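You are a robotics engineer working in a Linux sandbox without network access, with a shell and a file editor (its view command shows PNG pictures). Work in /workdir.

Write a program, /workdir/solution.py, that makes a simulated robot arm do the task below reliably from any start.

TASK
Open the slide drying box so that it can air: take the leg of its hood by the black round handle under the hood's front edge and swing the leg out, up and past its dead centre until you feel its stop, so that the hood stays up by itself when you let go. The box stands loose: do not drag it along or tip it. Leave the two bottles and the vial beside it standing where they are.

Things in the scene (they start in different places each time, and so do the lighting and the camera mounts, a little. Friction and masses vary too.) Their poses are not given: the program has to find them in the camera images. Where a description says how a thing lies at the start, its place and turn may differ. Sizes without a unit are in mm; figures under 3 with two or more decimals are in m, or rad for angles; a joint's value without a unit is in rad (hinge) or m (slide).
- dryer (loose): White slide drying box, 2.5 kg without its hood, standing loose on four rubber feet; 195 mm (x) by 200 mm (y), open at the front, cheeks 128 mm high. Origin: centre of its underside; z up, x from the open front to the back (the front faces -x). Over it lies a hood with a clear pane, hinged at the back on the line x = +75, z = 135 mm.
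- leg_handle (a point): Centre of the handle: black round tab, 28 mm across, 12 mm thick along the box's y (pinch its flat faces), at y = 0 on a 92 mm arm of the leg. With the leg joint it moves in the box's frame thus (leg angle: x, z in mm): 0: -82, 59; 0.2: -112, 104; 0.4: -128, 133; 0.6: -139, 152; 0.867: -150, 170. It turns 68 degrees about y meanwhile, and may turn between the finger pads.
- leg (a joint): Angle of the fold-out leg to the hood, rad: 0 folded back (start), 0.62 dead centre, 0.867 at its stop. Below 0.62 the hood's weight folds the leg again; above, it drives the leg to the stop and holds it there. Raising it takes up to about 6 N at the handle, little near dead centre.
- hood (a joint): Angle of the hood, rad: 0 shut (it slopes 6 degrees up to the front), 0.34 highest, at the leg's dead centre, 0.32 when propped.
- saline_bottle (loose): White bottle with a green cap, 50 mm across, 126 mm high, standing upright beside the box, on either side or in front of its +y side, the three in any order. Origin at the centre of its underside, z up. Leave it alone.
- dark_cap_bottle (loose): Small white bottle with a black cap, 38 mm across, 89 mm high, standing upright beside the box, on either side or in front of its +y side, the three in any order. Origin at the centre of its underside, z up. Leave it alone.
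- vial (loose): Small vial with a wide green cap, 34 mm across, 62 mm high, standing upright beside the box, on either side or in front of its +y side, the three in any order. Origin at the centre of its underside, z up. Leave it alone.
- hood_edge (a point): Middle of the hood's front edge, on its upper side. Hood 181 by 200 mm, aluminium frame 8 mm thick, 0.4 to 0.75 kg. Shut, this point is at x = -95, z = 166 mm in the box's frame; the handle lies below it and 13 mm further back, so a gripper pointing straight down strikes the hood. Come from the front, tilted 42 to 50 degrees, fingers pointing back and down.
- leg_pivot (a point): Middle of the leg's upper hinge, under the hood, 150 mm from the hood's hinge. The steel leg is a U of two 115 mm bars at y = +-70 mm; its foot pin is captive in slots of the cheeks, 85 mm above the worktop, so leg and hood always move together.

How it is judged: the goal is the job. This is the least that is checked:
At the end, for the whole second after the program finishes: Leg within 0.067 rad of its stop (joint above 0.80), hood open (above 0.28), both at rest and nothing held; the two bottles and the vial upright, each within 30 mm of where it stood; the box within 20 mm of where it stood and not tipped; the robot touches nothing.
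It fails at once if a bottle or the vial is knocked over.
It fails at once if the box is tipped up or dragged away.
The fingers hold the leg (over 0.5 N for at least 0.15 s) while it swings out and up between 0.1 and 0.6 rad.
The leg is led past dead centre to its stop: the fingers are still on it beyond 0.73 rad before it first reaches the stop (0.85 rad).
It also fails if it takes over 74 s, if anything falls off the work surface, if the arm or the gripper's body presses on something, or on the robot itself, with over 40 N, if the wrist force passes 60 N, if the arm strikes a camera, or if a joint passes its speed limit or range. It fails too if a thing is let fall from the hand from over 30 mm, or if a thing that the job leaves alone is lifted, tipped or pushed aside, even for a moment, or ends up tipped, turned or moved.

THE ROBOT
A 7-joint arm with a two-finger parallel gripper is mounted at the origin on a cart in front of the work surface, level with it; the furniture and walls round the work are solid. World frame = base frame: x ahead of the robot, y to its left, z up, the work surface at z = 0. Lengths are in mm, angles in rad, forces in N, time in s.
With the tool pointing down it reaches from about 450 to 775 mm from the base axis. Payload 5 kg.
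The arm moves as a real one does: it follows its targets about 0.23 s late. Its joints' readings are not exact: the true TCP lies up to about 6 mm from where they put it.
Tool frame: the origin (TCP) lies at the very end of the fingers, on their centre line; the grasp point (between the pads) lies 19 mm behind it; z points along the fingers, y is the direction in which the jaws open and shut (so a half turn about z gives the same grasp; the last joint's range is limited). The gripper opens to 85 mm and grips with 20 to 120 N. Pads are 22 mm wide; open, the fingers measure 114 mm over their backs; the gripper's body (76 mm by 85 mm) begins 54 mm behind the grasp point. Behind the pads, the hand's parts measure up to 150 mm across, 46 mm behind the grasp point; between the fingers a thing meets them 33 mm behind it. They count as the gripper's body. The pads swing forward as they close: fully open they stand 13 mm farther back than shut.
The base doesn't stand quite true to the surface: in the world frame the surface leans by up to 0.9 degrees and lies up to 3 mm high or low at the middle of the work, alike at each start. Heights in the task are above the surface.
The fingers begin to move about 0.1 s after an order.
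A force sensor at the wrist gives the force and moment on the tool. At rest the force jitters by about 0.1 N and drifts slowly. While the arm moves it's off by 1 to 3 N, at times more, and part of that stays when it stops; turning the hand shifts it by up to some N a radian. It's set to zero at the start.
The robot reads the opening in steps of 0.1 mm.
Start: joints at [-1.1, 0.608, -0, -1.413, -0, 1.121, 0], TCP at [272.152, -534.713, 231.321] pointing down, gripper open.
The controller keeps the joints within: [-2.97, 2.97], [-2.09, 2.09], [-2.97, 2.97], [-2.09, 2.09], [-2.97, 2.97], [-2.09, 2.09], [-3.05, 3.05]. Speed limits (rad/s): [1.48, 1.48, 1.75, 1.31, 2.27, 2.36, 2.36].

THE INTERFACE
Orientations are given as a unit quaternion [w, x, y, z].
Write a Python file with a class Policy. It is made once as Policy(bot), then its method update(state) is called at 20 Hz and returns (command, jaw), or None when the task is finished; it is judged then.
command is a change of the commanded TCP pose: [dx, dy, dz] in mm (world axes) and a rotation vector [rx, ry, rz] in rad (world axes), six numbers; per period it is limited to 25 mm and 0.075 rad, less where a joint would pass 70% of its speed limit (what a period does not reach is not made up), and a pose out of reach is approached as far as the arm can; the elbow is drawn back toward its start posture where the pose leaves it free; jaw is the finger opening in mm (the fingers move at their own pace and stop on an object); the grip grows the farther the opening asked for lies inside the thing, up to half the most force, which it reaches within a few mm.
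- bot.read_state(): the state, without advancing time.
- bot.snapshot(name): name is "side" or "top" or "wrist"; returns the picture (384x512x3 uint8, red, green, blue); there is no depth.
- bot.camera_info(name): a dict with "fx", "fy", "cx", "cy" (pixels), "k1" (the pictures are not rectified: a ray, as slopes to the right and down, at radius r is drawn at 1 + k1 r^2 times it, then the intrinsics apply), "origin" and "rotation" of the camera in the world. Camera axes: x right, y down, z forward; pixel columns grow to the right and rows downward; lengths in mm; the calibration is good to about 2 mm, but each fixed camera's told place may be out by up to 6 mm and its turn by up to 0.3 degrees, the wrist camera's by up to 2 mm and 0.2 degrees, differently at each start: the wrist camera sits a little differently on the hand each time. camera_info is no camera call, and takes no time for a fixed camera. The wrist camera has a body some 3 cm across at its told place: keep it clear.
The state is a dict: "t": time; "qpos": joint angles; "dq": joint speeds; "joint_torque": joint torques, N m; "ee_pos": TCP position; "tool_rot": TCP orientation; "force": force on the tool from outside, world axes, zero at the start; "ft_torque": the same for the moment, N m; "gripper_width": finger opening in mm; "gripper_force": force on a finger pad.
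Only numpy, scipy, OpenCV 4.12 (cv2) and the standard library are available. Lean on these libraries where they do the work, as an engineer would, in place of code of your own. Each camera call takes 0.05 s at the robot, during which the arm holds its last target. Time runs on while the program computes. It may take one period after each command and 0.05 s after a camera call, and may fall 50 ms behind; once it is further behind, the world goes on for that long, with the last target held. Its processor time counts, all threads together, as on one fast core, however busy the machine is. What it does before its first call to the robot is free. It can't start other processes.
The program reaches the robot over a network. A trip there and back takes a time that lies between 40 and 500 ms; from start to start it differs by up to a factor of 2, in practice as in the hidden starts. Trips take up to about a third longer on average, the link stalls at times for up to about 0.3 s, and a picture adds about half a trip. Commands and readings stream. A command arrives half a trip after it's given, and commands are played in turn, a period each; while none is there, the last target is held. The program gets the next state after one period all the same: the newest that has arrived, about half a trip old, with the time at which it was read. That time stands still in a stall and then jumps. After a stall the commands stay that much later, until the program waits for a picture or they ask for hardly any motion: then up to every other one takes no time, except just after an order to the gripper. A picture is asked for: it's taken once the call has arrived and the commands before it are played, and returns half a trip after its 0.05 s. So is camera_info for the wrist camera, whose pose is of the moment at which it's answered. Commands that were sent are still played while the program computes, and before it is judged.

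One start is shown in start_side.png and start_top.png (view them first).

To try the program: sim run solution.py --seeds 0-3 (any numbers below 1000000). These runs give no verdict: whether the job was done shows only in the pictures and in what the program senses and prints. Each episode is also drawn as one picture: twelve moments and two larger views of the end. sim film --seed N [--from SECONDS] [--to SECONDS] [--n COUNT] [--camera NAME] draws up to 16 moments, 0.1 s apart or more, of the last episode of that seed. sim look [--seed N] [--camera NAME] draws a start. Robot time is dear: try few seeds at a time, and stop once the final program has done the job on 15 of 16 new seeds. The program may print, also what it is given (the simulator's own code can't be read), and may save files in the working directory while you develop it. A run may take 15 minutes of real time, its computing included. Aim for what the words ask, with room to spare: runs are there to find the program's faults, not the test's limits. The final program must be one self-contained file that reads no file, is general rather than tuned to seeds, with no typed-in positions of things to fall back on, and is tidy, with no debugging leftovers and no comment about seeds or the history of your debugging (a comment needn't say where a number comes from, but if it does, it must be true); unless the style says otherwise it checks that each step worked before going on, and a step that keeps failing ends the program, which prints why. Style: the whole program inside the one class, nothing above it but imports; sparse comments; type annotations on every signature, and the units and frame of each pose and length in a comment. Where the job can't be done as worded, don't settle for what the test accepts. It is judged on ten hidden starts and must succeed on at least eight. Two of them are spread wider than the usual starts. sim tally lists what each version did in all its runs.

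View /workdir/start_side.png

View /workdir/start_top.png

```bash
cd /workdir; ls -la; sim --help; sim run --help; sim look --help; sim film --help; nproc; python3 -V
```

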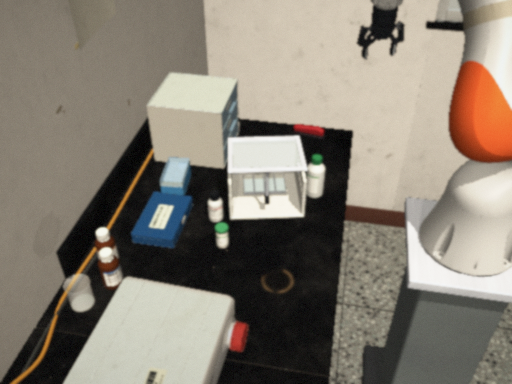

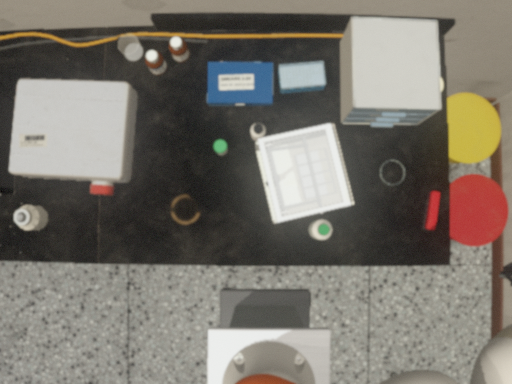

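```text
total 596
drwxr-xr-x  3 agent agent   4096 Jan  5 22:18 .
drwxr-xr-x 23 root  root    4096 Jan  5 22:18 ..
drwxr-xr-x  2 agent agent   4096 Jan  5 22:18 pics
-rw-r--r--  1 agent agent 301839 Jan  1  1970 start_side.png
-rw-r--r--  1 agent agent 292916 Jan  1  1970 start_top.png
usage: sim [-h] {run,look,film,tally} ...

positional arguments:
  {run,look,film,tally}

options:
  -h, --help            show this help message and exit
usage: sim run [-h] [--seeds SEEDS] [--film] program

positional arguments:
  program

options:
  -h, --help     show this help message and exit
  --seeds SEEDS
  --film
usage: sim look [-h] [--seed SEED] [--camera CAMERA]

options:
  -h, --help       show this help message and exit
  --seed SEED
  --camera CAMERA
usage: sim film [-h] [--seed SEED] [--from START] [--to STOP] [--n N]
                [--camera CAMERA]

options:
  -h, --help       show this help message and exit
  --seed SEED
  --from START
  --to STOP
  --n N
  --camera CAMERA
4
Python 3.13.15
```

```bash
cd /workdir; for s in 0 1 2 3 4 5; do sim look --seed $s; done; sim look --seed 0 --camera wrist; ls pics; sim tally; python3 -c "import cv2,scipy,numpy;print(cv2.__version__,scipy.__version__,numpy.__version__)"; pip list 2>/dev/null
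```

```text
picture: /workdir/pics/look_1.png
picture: /workdir/pics/look_2.png
picture: /workdir/pics/look_3.png
picture: /workdir/pics/look_4.png
picture: /workdir/pics/look_5.png
picture: /workdir/pics/look_6.png
picture: /workdir/pics/look_7.png
look_1.png
look_2.png
look_3.png
look_4.png
look_5.png
look_6.png
look_7.png
no runs yet
4.12.0 1.16.1 2.3.5
```

```bash
cd /workdir; python3 -c "
import cv2,numpy as np
I=[cv2.imread(f'pics/look_{i}.png') for i in range(1,8)]
print([i.shape for i in I])
cv2.imwrite('m.png',np.vstack([np.hstack(I[:3]),np.hstack(I[3:6])]))"
```

View /workdir/m.png

View /workdir/pics/look_7.png

```text
[(384, 512, 3), (384, 512, 3), (384, 512, 3), (384, 512, 3), (384, 512, 3), (384, 512, 3), (384, 512, 3)]
```

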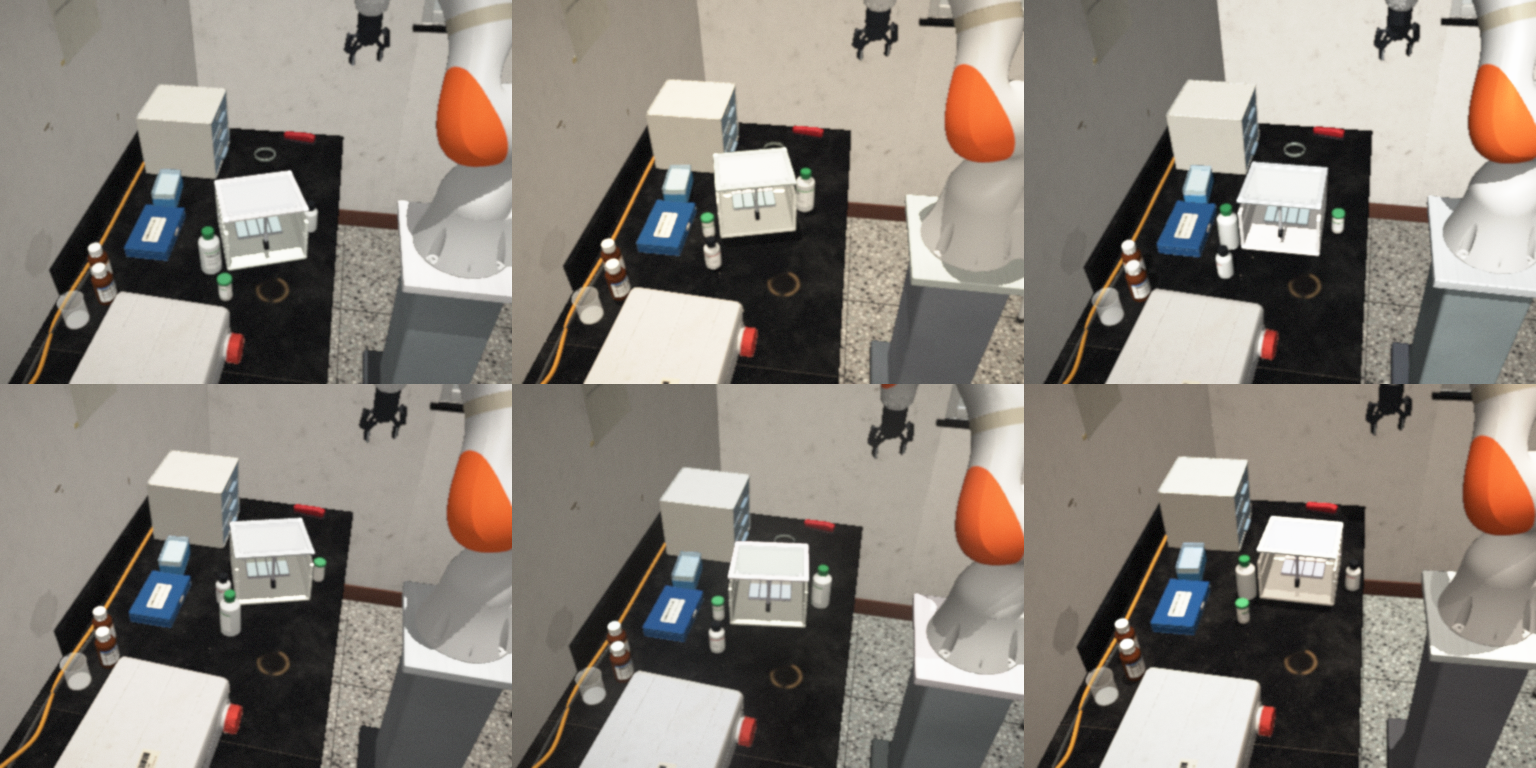

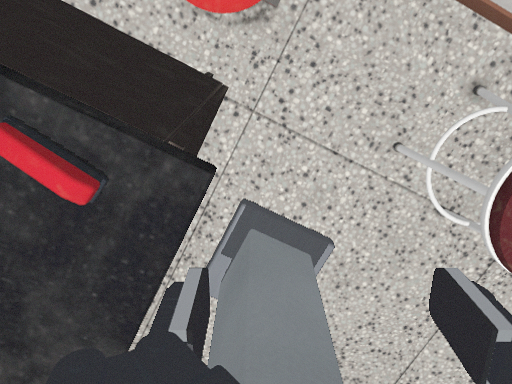

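```bash
cd /workdir; mkdir -p d; for s in 0 1 2 3 4 5 6 7 8 9 10 11; do sim look --seed $s --camera top; done >/dev/null
python3 -c "
import cv2,numpy as np
I=[cv2.imread(f'pics/look_{i}.png') for i in range(8,20)]
cv2.imwrite('m.png',np.vstack([np.hstack(I[k:k+4]) for k in (0,4,8)]))"
cat > probe.py <<'E'
import numpy as np, cv2, pickle
class Policy:
    def __init__(s,bot):
        s.bot=bot
        np.set_printoptions(precision=4,suppress=True)
        print(bot.read_state())
        for n in ('side','top','wrist'):
            print(n,bot.camera_info(n), bot.read_state()['t'])
            im=bot.snapshot(n); print(bot.read_state()['t'])
            cv2.imwrite(f'd/p_{n}.png',im[...,::-1])
    def update(s,st):
        print(st)
        return None
E
sim run probe.py --seeds 0; ls d
```

View /workdir/m.png

```text
seed 0: ran (4.13 s)
  peaks (forces smoothed over 0.04 s; joint_speed as a share of its limit): {'wrist_N': 0.02, 'joint_speed': 0.0}
  printed:
    {'t': 0.0, 'qpos': array([-1.1   ,  0.6078,  0.    , -1.4132, -0.    ,  1.1206,  0.    ]), 'dq': array([-0.004 , -0.0016, -0.0032,  0.    ,  0.0018,  0.0061,  0.0006]), 'joint_torque': array([ -0.0471, -58.6314,  -0.5711,  23.7436,  -0.6485,   0.0324,
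             0.0126]), 'ee_pos': array([ 272.1538, -534.7146,  231.322 ]), 'tool_rot': array([-0.    ,  0.8525, -0.5227,  0.    ]), 'force': array([0., 0., 0.]), 'ft_torque': array([-0.0026, -0.0017, -0.0039]), 'gripper_force': 0.0, 'gripper_width': 85.35900000000001}
    side {'fx': 523.8697544279748, 'fy': 523.8697544279748, 'cx': 263.81116591276526, 'cy': 193.36179203536466, 'k1': 0.004635060018182711, 'origin': array([ 337.8338, 1043.2252,  956.1662]), 'rotation': array([ 0.0388, -0.0661,  0.8998, -0.4295])} 0.0
    0.525
    top {'fx': 551.2216405813875, 'fy': 551.2216405813875, 'cx': 258.975753458557, 'cy': 190.90702478515666, 'k1': -0.17698388276695717, 'origin': array([ 403.7273,   61.8126, 1431.0802]), 'rotation': array([-0.0302,  0.7074, -0.7053,  0.0357])} 0.525
    1.3417
    wrist {'fx': 387.4221623184747, 'fy': 387.4221623184747, 'cx': 259.57271475225957, 'cy': 186.8318208790482, 'k1': 0.018507989883158528, 'origin': array([ 330.1991, -600.4586,  373.4844]), 'rotation': array([-0.0388, -0.2299,  0.9589,  0.1616])} 1.85
    2.6
    {'t': 2.6, 'qpos': array([-1.1   ,  0.6078, -0.    , -1.4132, -0.    ,  1.1206, -0.    ]), 'dq': array([ 0.0048,  0.0003, -0.0026, -0.0018,  0.0011, -0.0006, -0.0018]), 'joint_torque': array([ -0.0147, -58.6176,  -0.5778,  23.7414,  -0.6359,   0.0353,
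             0.0112]), 'ee_pos': array([ 272.1531, -534.7139,  231.322 ]), 'tool_rot': array([-0.    ,  0.8525, -0.5227, -0.    ]), 'force': array([0.0456, 0.1182, 0.0697]), 'ft_torque': array([-0.0043, -0.0003, -0.008 ]), 'gripper_force': 0.0, 'gripper_width': 85.35900000000001}
1 run
p_side.png
p_top.png
p_wrist.png
```

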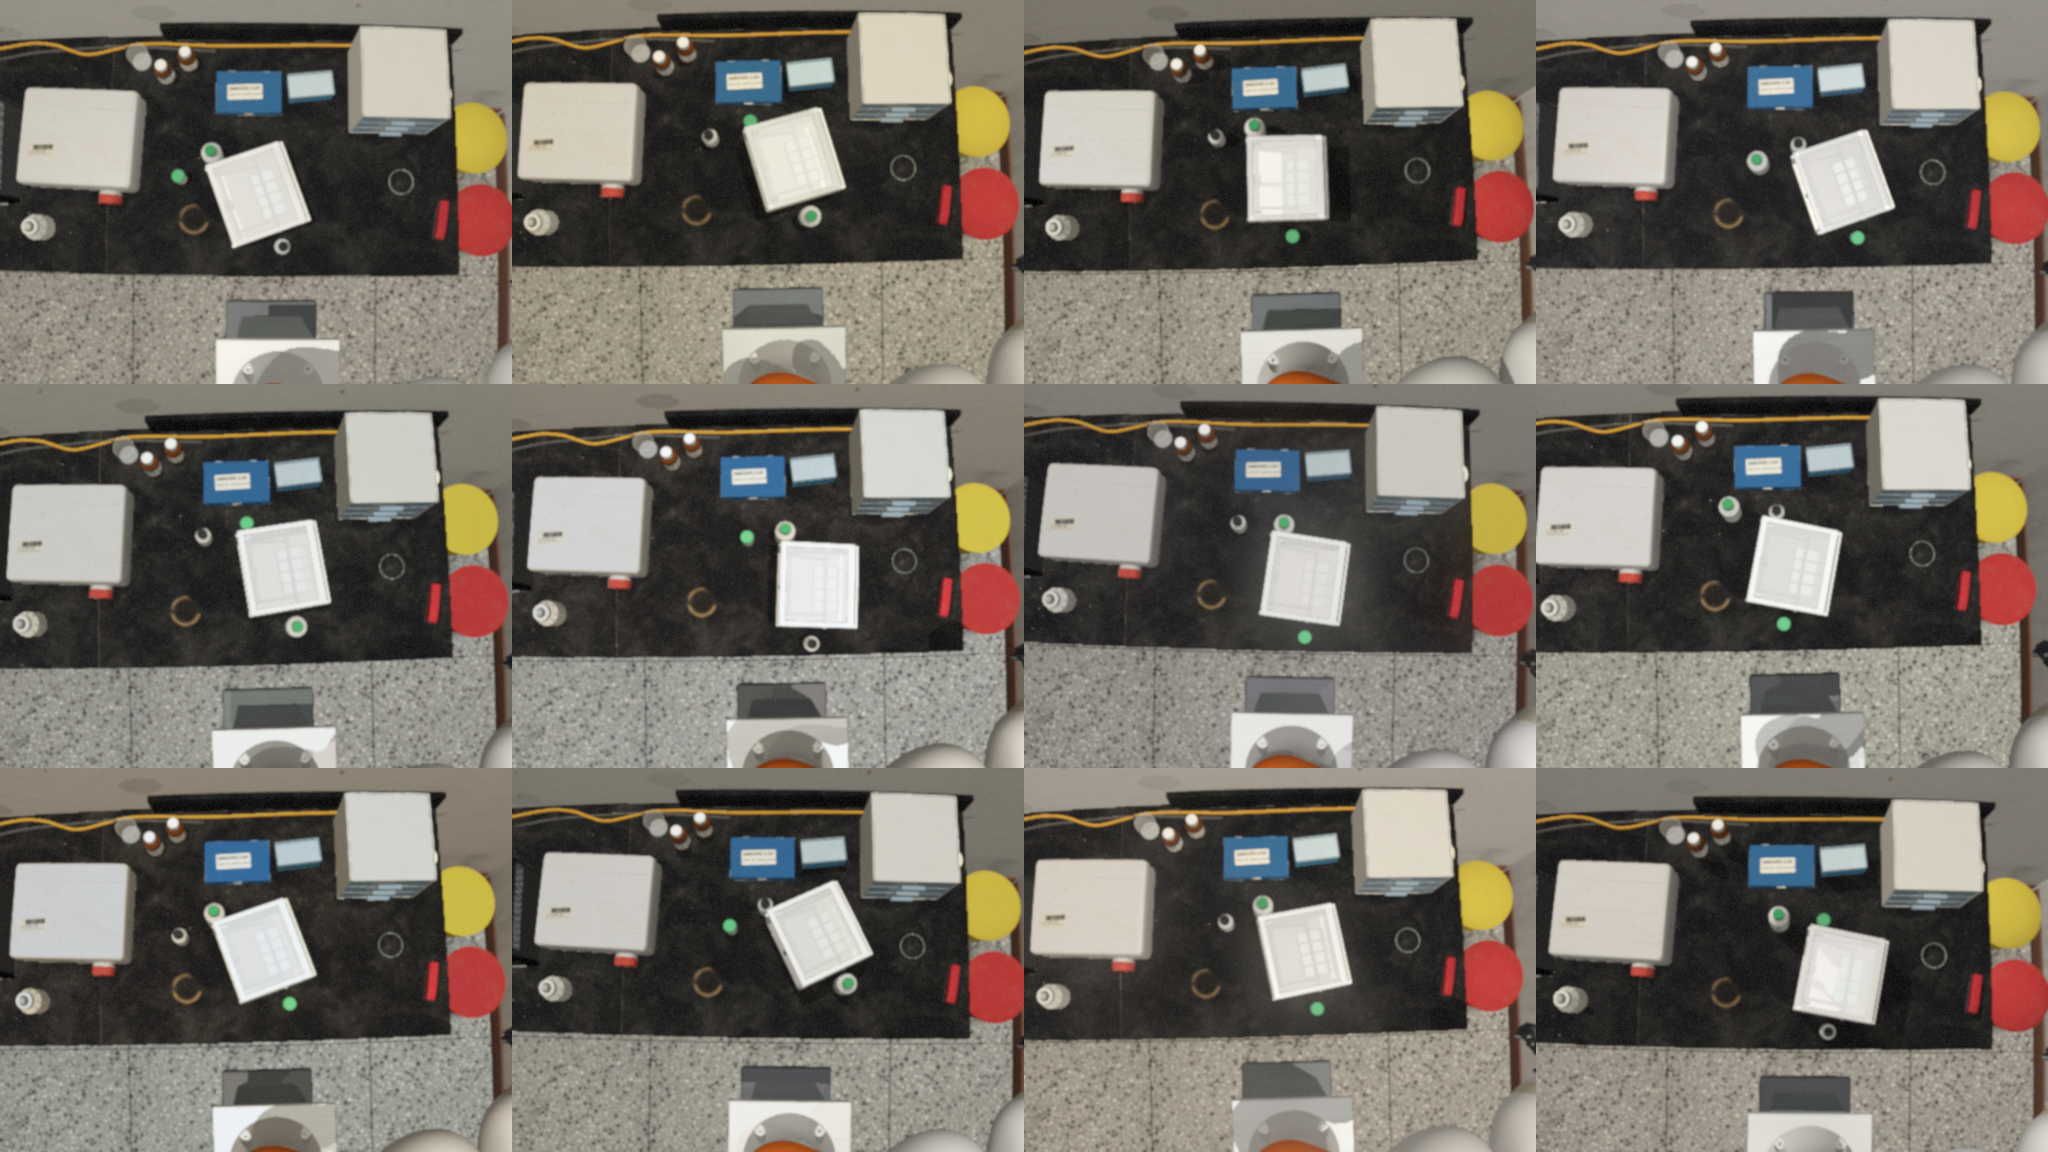

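```bash
cd /workdir; cat > kin.py <<'E'
import numpy as np
from scipy.spatial.transform import Rotation as R
np.set_printoptions(precision=3,suppress=True,linewidth=150)
def fk(q,L=282.):
    p=np.zeros(3);M=np.eye(3);P=[];A=[]
    for qi,ax,d in zip(q,[(0,0,1),(0,1,0),(0,0,1),(0,-1,0),(0,0,1),(0,1,0),(0,0,1)],[0,360,0,420,0,400,0]):
        p=p+M[:,2]*d;P.append(p);A.append(M@ax);M=M@R.from_rotvec(np.array(ax)*qi).as_matrix()
    p=p+M[:,2]*L
    J=np.array([np.r_[np.cross(a,p-o)/1000,a] for a,o in zip(A,P)]).T
    return p,M,J,P
q0=np.array([-1.1,0.6078,0,-1.4132,0,1.1206,0])
if __name__=='__main__':
    print(fk(q0,0)[:2])
    T=R.from_quat([0,0.8525,-0.5227,0],scalar_first=True);print(T.as_matrix())
    print(T.inv().apply(np.array([330.1991,-600.4586,373.4844])-[272.1538,-534.7146,231.322]))
    print((T.inv()*R.from_quat([-0.0388,-0.2299,0.9589,0.1616],scalar_first=True)).as_matrix())
E
python3 kin.py
python3 -c "
import cv2,numpy as np
a=cv2.imread('d/p_top.png')[120:270,170:330];b=cv2.imread('d/p_side.png')[150:300,180:340]
c=cv2.imread('pics/look_13.png')[120:270,200:360];d=cv2.imread('pics/look_6.png')[110:260,200:360]
f=lambda x:cv2.resize(x,None,fx=5,fy=5,interpolation=cv2.INTER_CUBIC)
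cv2.imwrite('m.png',np.vstack([np.hstack([f(a),f(b)]),np.hstack([f(c),f(d)])]))"
```

View /workdir/m.png

```text
(array([ 272.153, -534.715,  530.721]), array([[-0.454,  0.891, -0.   ],
       [ 0.891,  0.454,  0.   ],
       [ 0.   ,  0.   , -1.   ]]))
[[ 0.454 -0.891  0.   ]
 [-0.891 -0.454 -0.   ]
 [ 0.     0.    -1.   ]]
[  84.92   -21.913 -142.162]
[[-0.    -0.945 -0.328]
 [ 1.    -0.     0.   ]
 [-0.    -0.328  0.945]]
```

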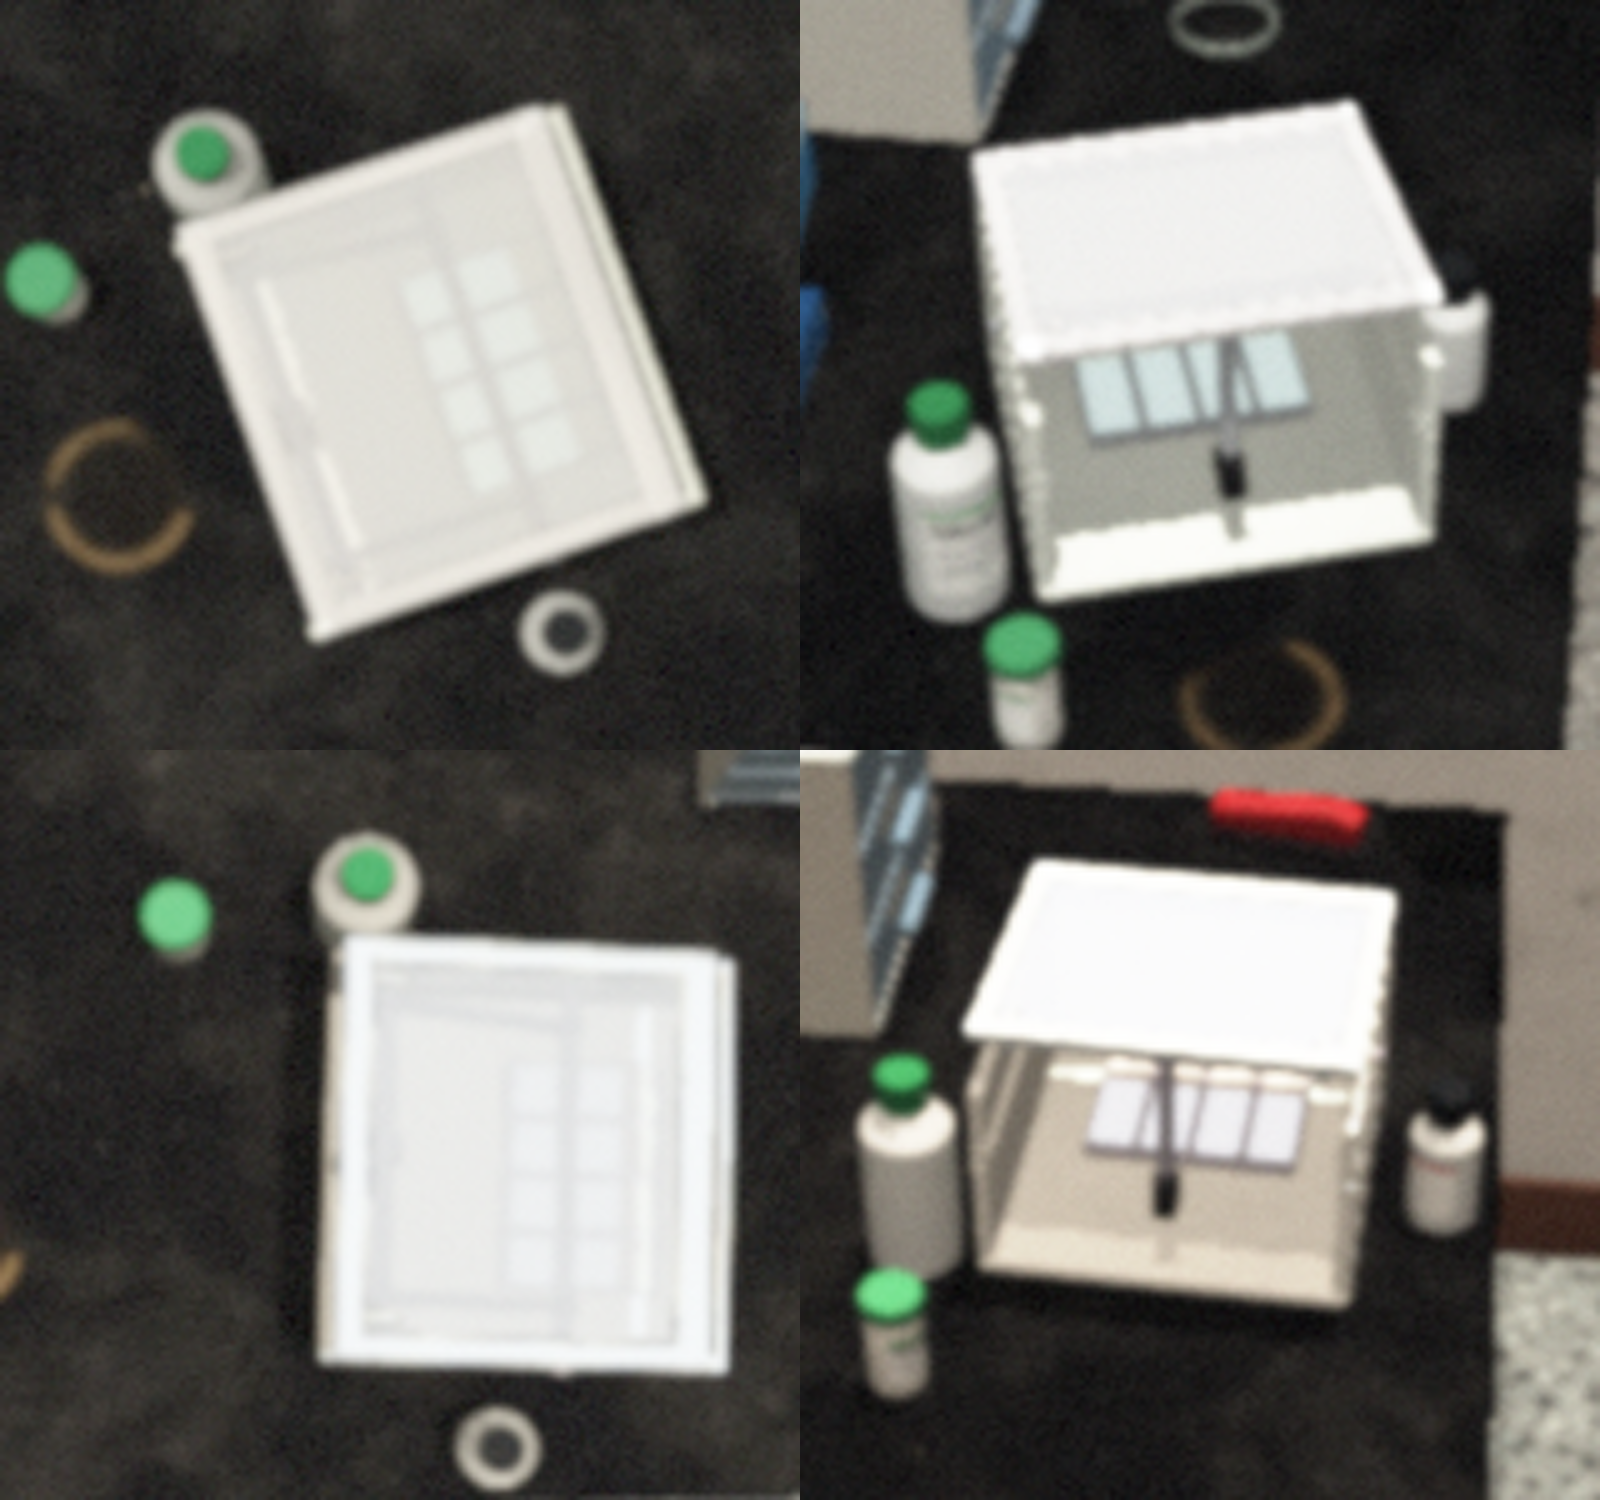

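```bash
cd /workdir; cat > reach.py <<'E'
from kin import *
F=np.diag([-1.,-1,1])
def go(q,p,Rt,n=60):
    p0,M0,_,_=fk(q,299.4);r0=R.from_matrix(M0@F);w=(Rt*r0.inv()).as_rotvec();mx=np.abs(q)
    for s in np.linspace(0,1,n):
        for k in range(2):
            pc,M,J,P=fk(q,299.4)
            e=np.r_[(p0+(p-p0)*s-pc)/1000,(R.from_rotvec(w*s)*r0*R.from_matrix(M@F).inv()).as_rotvec()]
            Ji=np.linalg.pinv(J);q=q+Ji@e+(np.eye(7)-Ji@J)@(q0-q)*G
        mx=np.maximum(mx,abs(q))
    return q,mx,np.linalg.norm(w)
for G in (0.0,0.05):
 for sgn in (1,-1):
  print('G',G,'cam above' if sgn>0 else 'cam below')
  for c in ([520,70],[640,-150],[520,-150],[640,70]):
    for yaw in (-112,-52):
        B=R.from_euler('z',yaw,degrees=True);t=np.radians(47)
        z=np.array([np.sin(t),0,-np.cos(t)]);x=sgn*np.array([np.cos(t),0,np.sin(t)])
        T=B*R.from_matrix(np.c_[x,np.cross(z,x),z]);h=B.apply([-82,0,59])+[*c,0]
        q,m,a=go(q0,h+T.apply([0,0,-150])+[0,0,120],T);q,m2,_=go(q,h+T.apply([0,0,19]),T)
        print(c,yaw,q,np.maximum(m,m2),round(a,2),fk(q)[3][3])
E
python3 reach.py
```

```text
G 0.0 cam above
[520, 70] -112 [ 0.471  1.239  0.044 -0.997 -0.524  1.602  2.631] [1.1   1.378 0.092 1.942 0.593 2.315 2.631] 1.17 [353.872 180.194 496.765]
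[520, 70] -52 [ 0.248  0.99   0.573 -1.932 -1.539  1.286  2.791] [1.1   0.99  0.928 2.353 1.539 1.59  2.791] 0.84 [340.313  86.105 590.592]
[640, -150] -112 [ 0.062  2.065 -0.26   0.741 -0.572  2.177  1.849] [1.1   2.065 0.262 1.732 0.573 2.291 2.027] 1.17 [368.978  23.037 160.689]
[640, -150] -52 [ 0.093  0.894  0.087 -1.885 -1.731  0.761  2.624] [1.1   0.894 0.298 2.164 1.731 1.121 2.624] 0.84 [325.971  30.25  623.111]
[520, -150] -112 [ 0.263  1.104 -0.132 -1.321 -0.581  1.27   2.465] [1.1   1.104 0.132 1.848 0.581 1.784 2.465] 1.17 [362.163  97.651 548.951]
[520, -150] -52 [-0.185  0.886  0.445 -2.211 -1.969  1.081  2.847] [1.1   0.886 0.812 2.375 1.969 1.121 2.847] 0.84 [319.777 -59.945 625.611]
[640, 70] -112 [ 0.42   1.741 -0.121  0.077 -6.762  2.054 -4.024] [1.1   1.826 2.705 1.834 6.989 4.147 5.045] 1.17 [377.965 168.689 288.681]
[640, 70] -52 [ 0.351  1.003  0.302 -1.636 -1.404  1.084  2.504] [1.1   1.003 0.504 2.196 1.404 1.426 2.504] 0.84 [332.565 121.908 585.696]
G 0.0 cam below
[520, 70] -112 [ 0.297  1.279  0.423 -0.997 -0.832  1.715 -0.371] [1.1   1.388 0.443 1.666 0.939 2.33  0.858] 2.36 [384.608 117.66  480.967]
[520, 70] -52 [-1.472 -1.794  1.703 -1.932  1.249  0.901  3.984] [1.472 1.794 1.703 2.578 1.249 1.31  4.019] 2.97 [-40.579 407.528 266.864]
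[640, -150] -112 [ 0.069  1.364  0.242 -0.741 -0.9    1.617 -0.776] [1.1   1.727 0.269 1.468 1.032 2.355 1.479] 2.36 [410.096  28.201 446.176]
[640, -150] -52 [-0.026  0.909  0.234 -1.885 -1.781  0.858  5.741] [1.1   0.909 0.469 2.361 1.781 1.121 5.741] 2.97 [331.196  -8.675 618.135]
[520, -150] -112 [-0.01   1.127  0.321 -1.321 -0.944  1.449 -0.485] [1.1   1.127 0.393 1.547 0.944 1.909 0.706] 2.36 [379.382  -3.678 540.155]
[520, -150] -52 [-1.907 -1.534  1.942 -2.211  1.931  0.439  2.93 ] [1.907 1.534 1.942 2.557 1.931 1.121 3.515] 2.97 [138.499 396.206 375.445]
[640, 70] -112 [-6.035 14.262 -1.573  0.355  1.022  8.4   11.869] [ 6.035 14.679  1.606  2.253  1.841  8.4   13.676] 2.36 [403.978 102.308 307.706]
[640, 70] -52 [-1.846 -1.443  1.986 -1.636  0.621  0.604  4.335] [1.846 1.443 1.986 2.417 0.621 1.121 4.335] 2.97 [113.358 400.876 413.37 ]
G 0.05 cam above
[520, 70] -112 [ 0.673  1.273 -0.393 -0.997 -0.155  1.534  2.438] [1.1   1.379 0.393 1.942 0.561 2.31  2.438] 1.17 [313.883 250.408 483.181]
[520, 70] -52 [ 0.597  0.884  0.139 -1.932 -1.314  0.974  2.742] [1.1   0.884 1.019 2.353 1.314 1.475 2.742] 0.84 [268.525 182.561 626.394]
[640, -150] -112 [ 0.057  2.064 -0.274  0.741 -0.557  2.18   1.853] [1.1   2.064 0.362 1.732 0.557 2.299 1.997] 1.17 [369.331  21.187 161.139]
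[640, -150] -52 [-0.184  0.953  0.433 -1.885 -1.85   0.995  2.556] [1.1   0.953 0.451 2.164 1.85  1.121 2.556] 0.84 [336.564 -62.687 603.3  ]
[520, -150] -112 [ 0.49   1.174 -0.52  -1.321 -0.221  1.181  2.242] [1.1   1.174 0.52  1.848 0.592 1.762 2.254] 1.17 [341.857 182.174 522.316]
[520, -150] -52 [-0.368  0.976  0.652 -2.211 -2.017  1.246  2.767] [1.1   0.976 0.886 2.375 2.017 1.246 2.77 ] 0.84 [ 324.569 -125.049  595.41 ]
[640, 70] -112 [ 0.087 -0.246  1.873  1.389  2.066  2.787  6.551] [ 3.435  5.33   1.873 14.018  2.066  4.53   6.551] 1.17 [-101.914   -8.936  767.35 ]
[640, 70] -52 [ 0.698  0.985 -0.178 -1.636 -1.054  0.796  2.378] [1.1   0.985 0.552 2.196 1.082 1.381 2.378] 0.84 [268.163 224.994 592.09 ]
G 0.05 cam below
[520, 70] -112 [ 0.414  1.245  0.166 -0.997 -0.624  1.633 -0.462] [1.1   1.387 0.367 1.666 0.693 2.324 0.868] 2.36 [364.334 159.919 494.486]
[520, 70] -52 [-1.476 -1.761  1.727 -1.932  1.217  0.868  3.999] [1.476 1.761 1.727 2.578 1.217 1.423 3.999] 2.97 [-38.847 410.573 280.495]
[640, -150] -112 [ 0.159  1.354 -0.015 -0.741 -0.665  1.551 -0.843] [1.1   1.734 0.198 1.468 0.721 2.419 1.405] 2.36 [404.968  65.122 450.332]
[640, -150] -52 [-0.315  1.015  0.604 -1.885 -1.917  1.121  5.651] [1.1   1.015 0.604 2.361 1.917 1.121 5.674] 2.97 [ 339.259 -110.631  581.505]
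[520, -150] -112 [ 0.088  1.106  0.156 -1.321 -0.817  1.376 -0.547] [1.1   1.106 0.3   1.547 0.817 1.872 0.745] 2.36 [373.985  33.127 548.25 ]
[520, -150] -52 [-2.011 -1.318  2.093 -2.211  2.164  0.213  2.57 ] [2.011 1.465 2.093 2.557 2.164 1.121 3.438] 2.97 [173.421 367.841 464.968]
[640, 70] -112 [ -5.865 -16.684  -6.467  -5.318  -7.255 -16.422   4.783] [17.987 20.551 23.641 12.073 10.903 22.658 12.817] 2.36 [317.853 141.324 124.634]
[640, 70] -52 [-1.763 -1.783  1.64  -1.636  1.197  0.897  4.004] [1.763 1.783 1.64  2.417 1.197 1.326 4.004] 2.97 [ 78.385 403.046 271.628]
```

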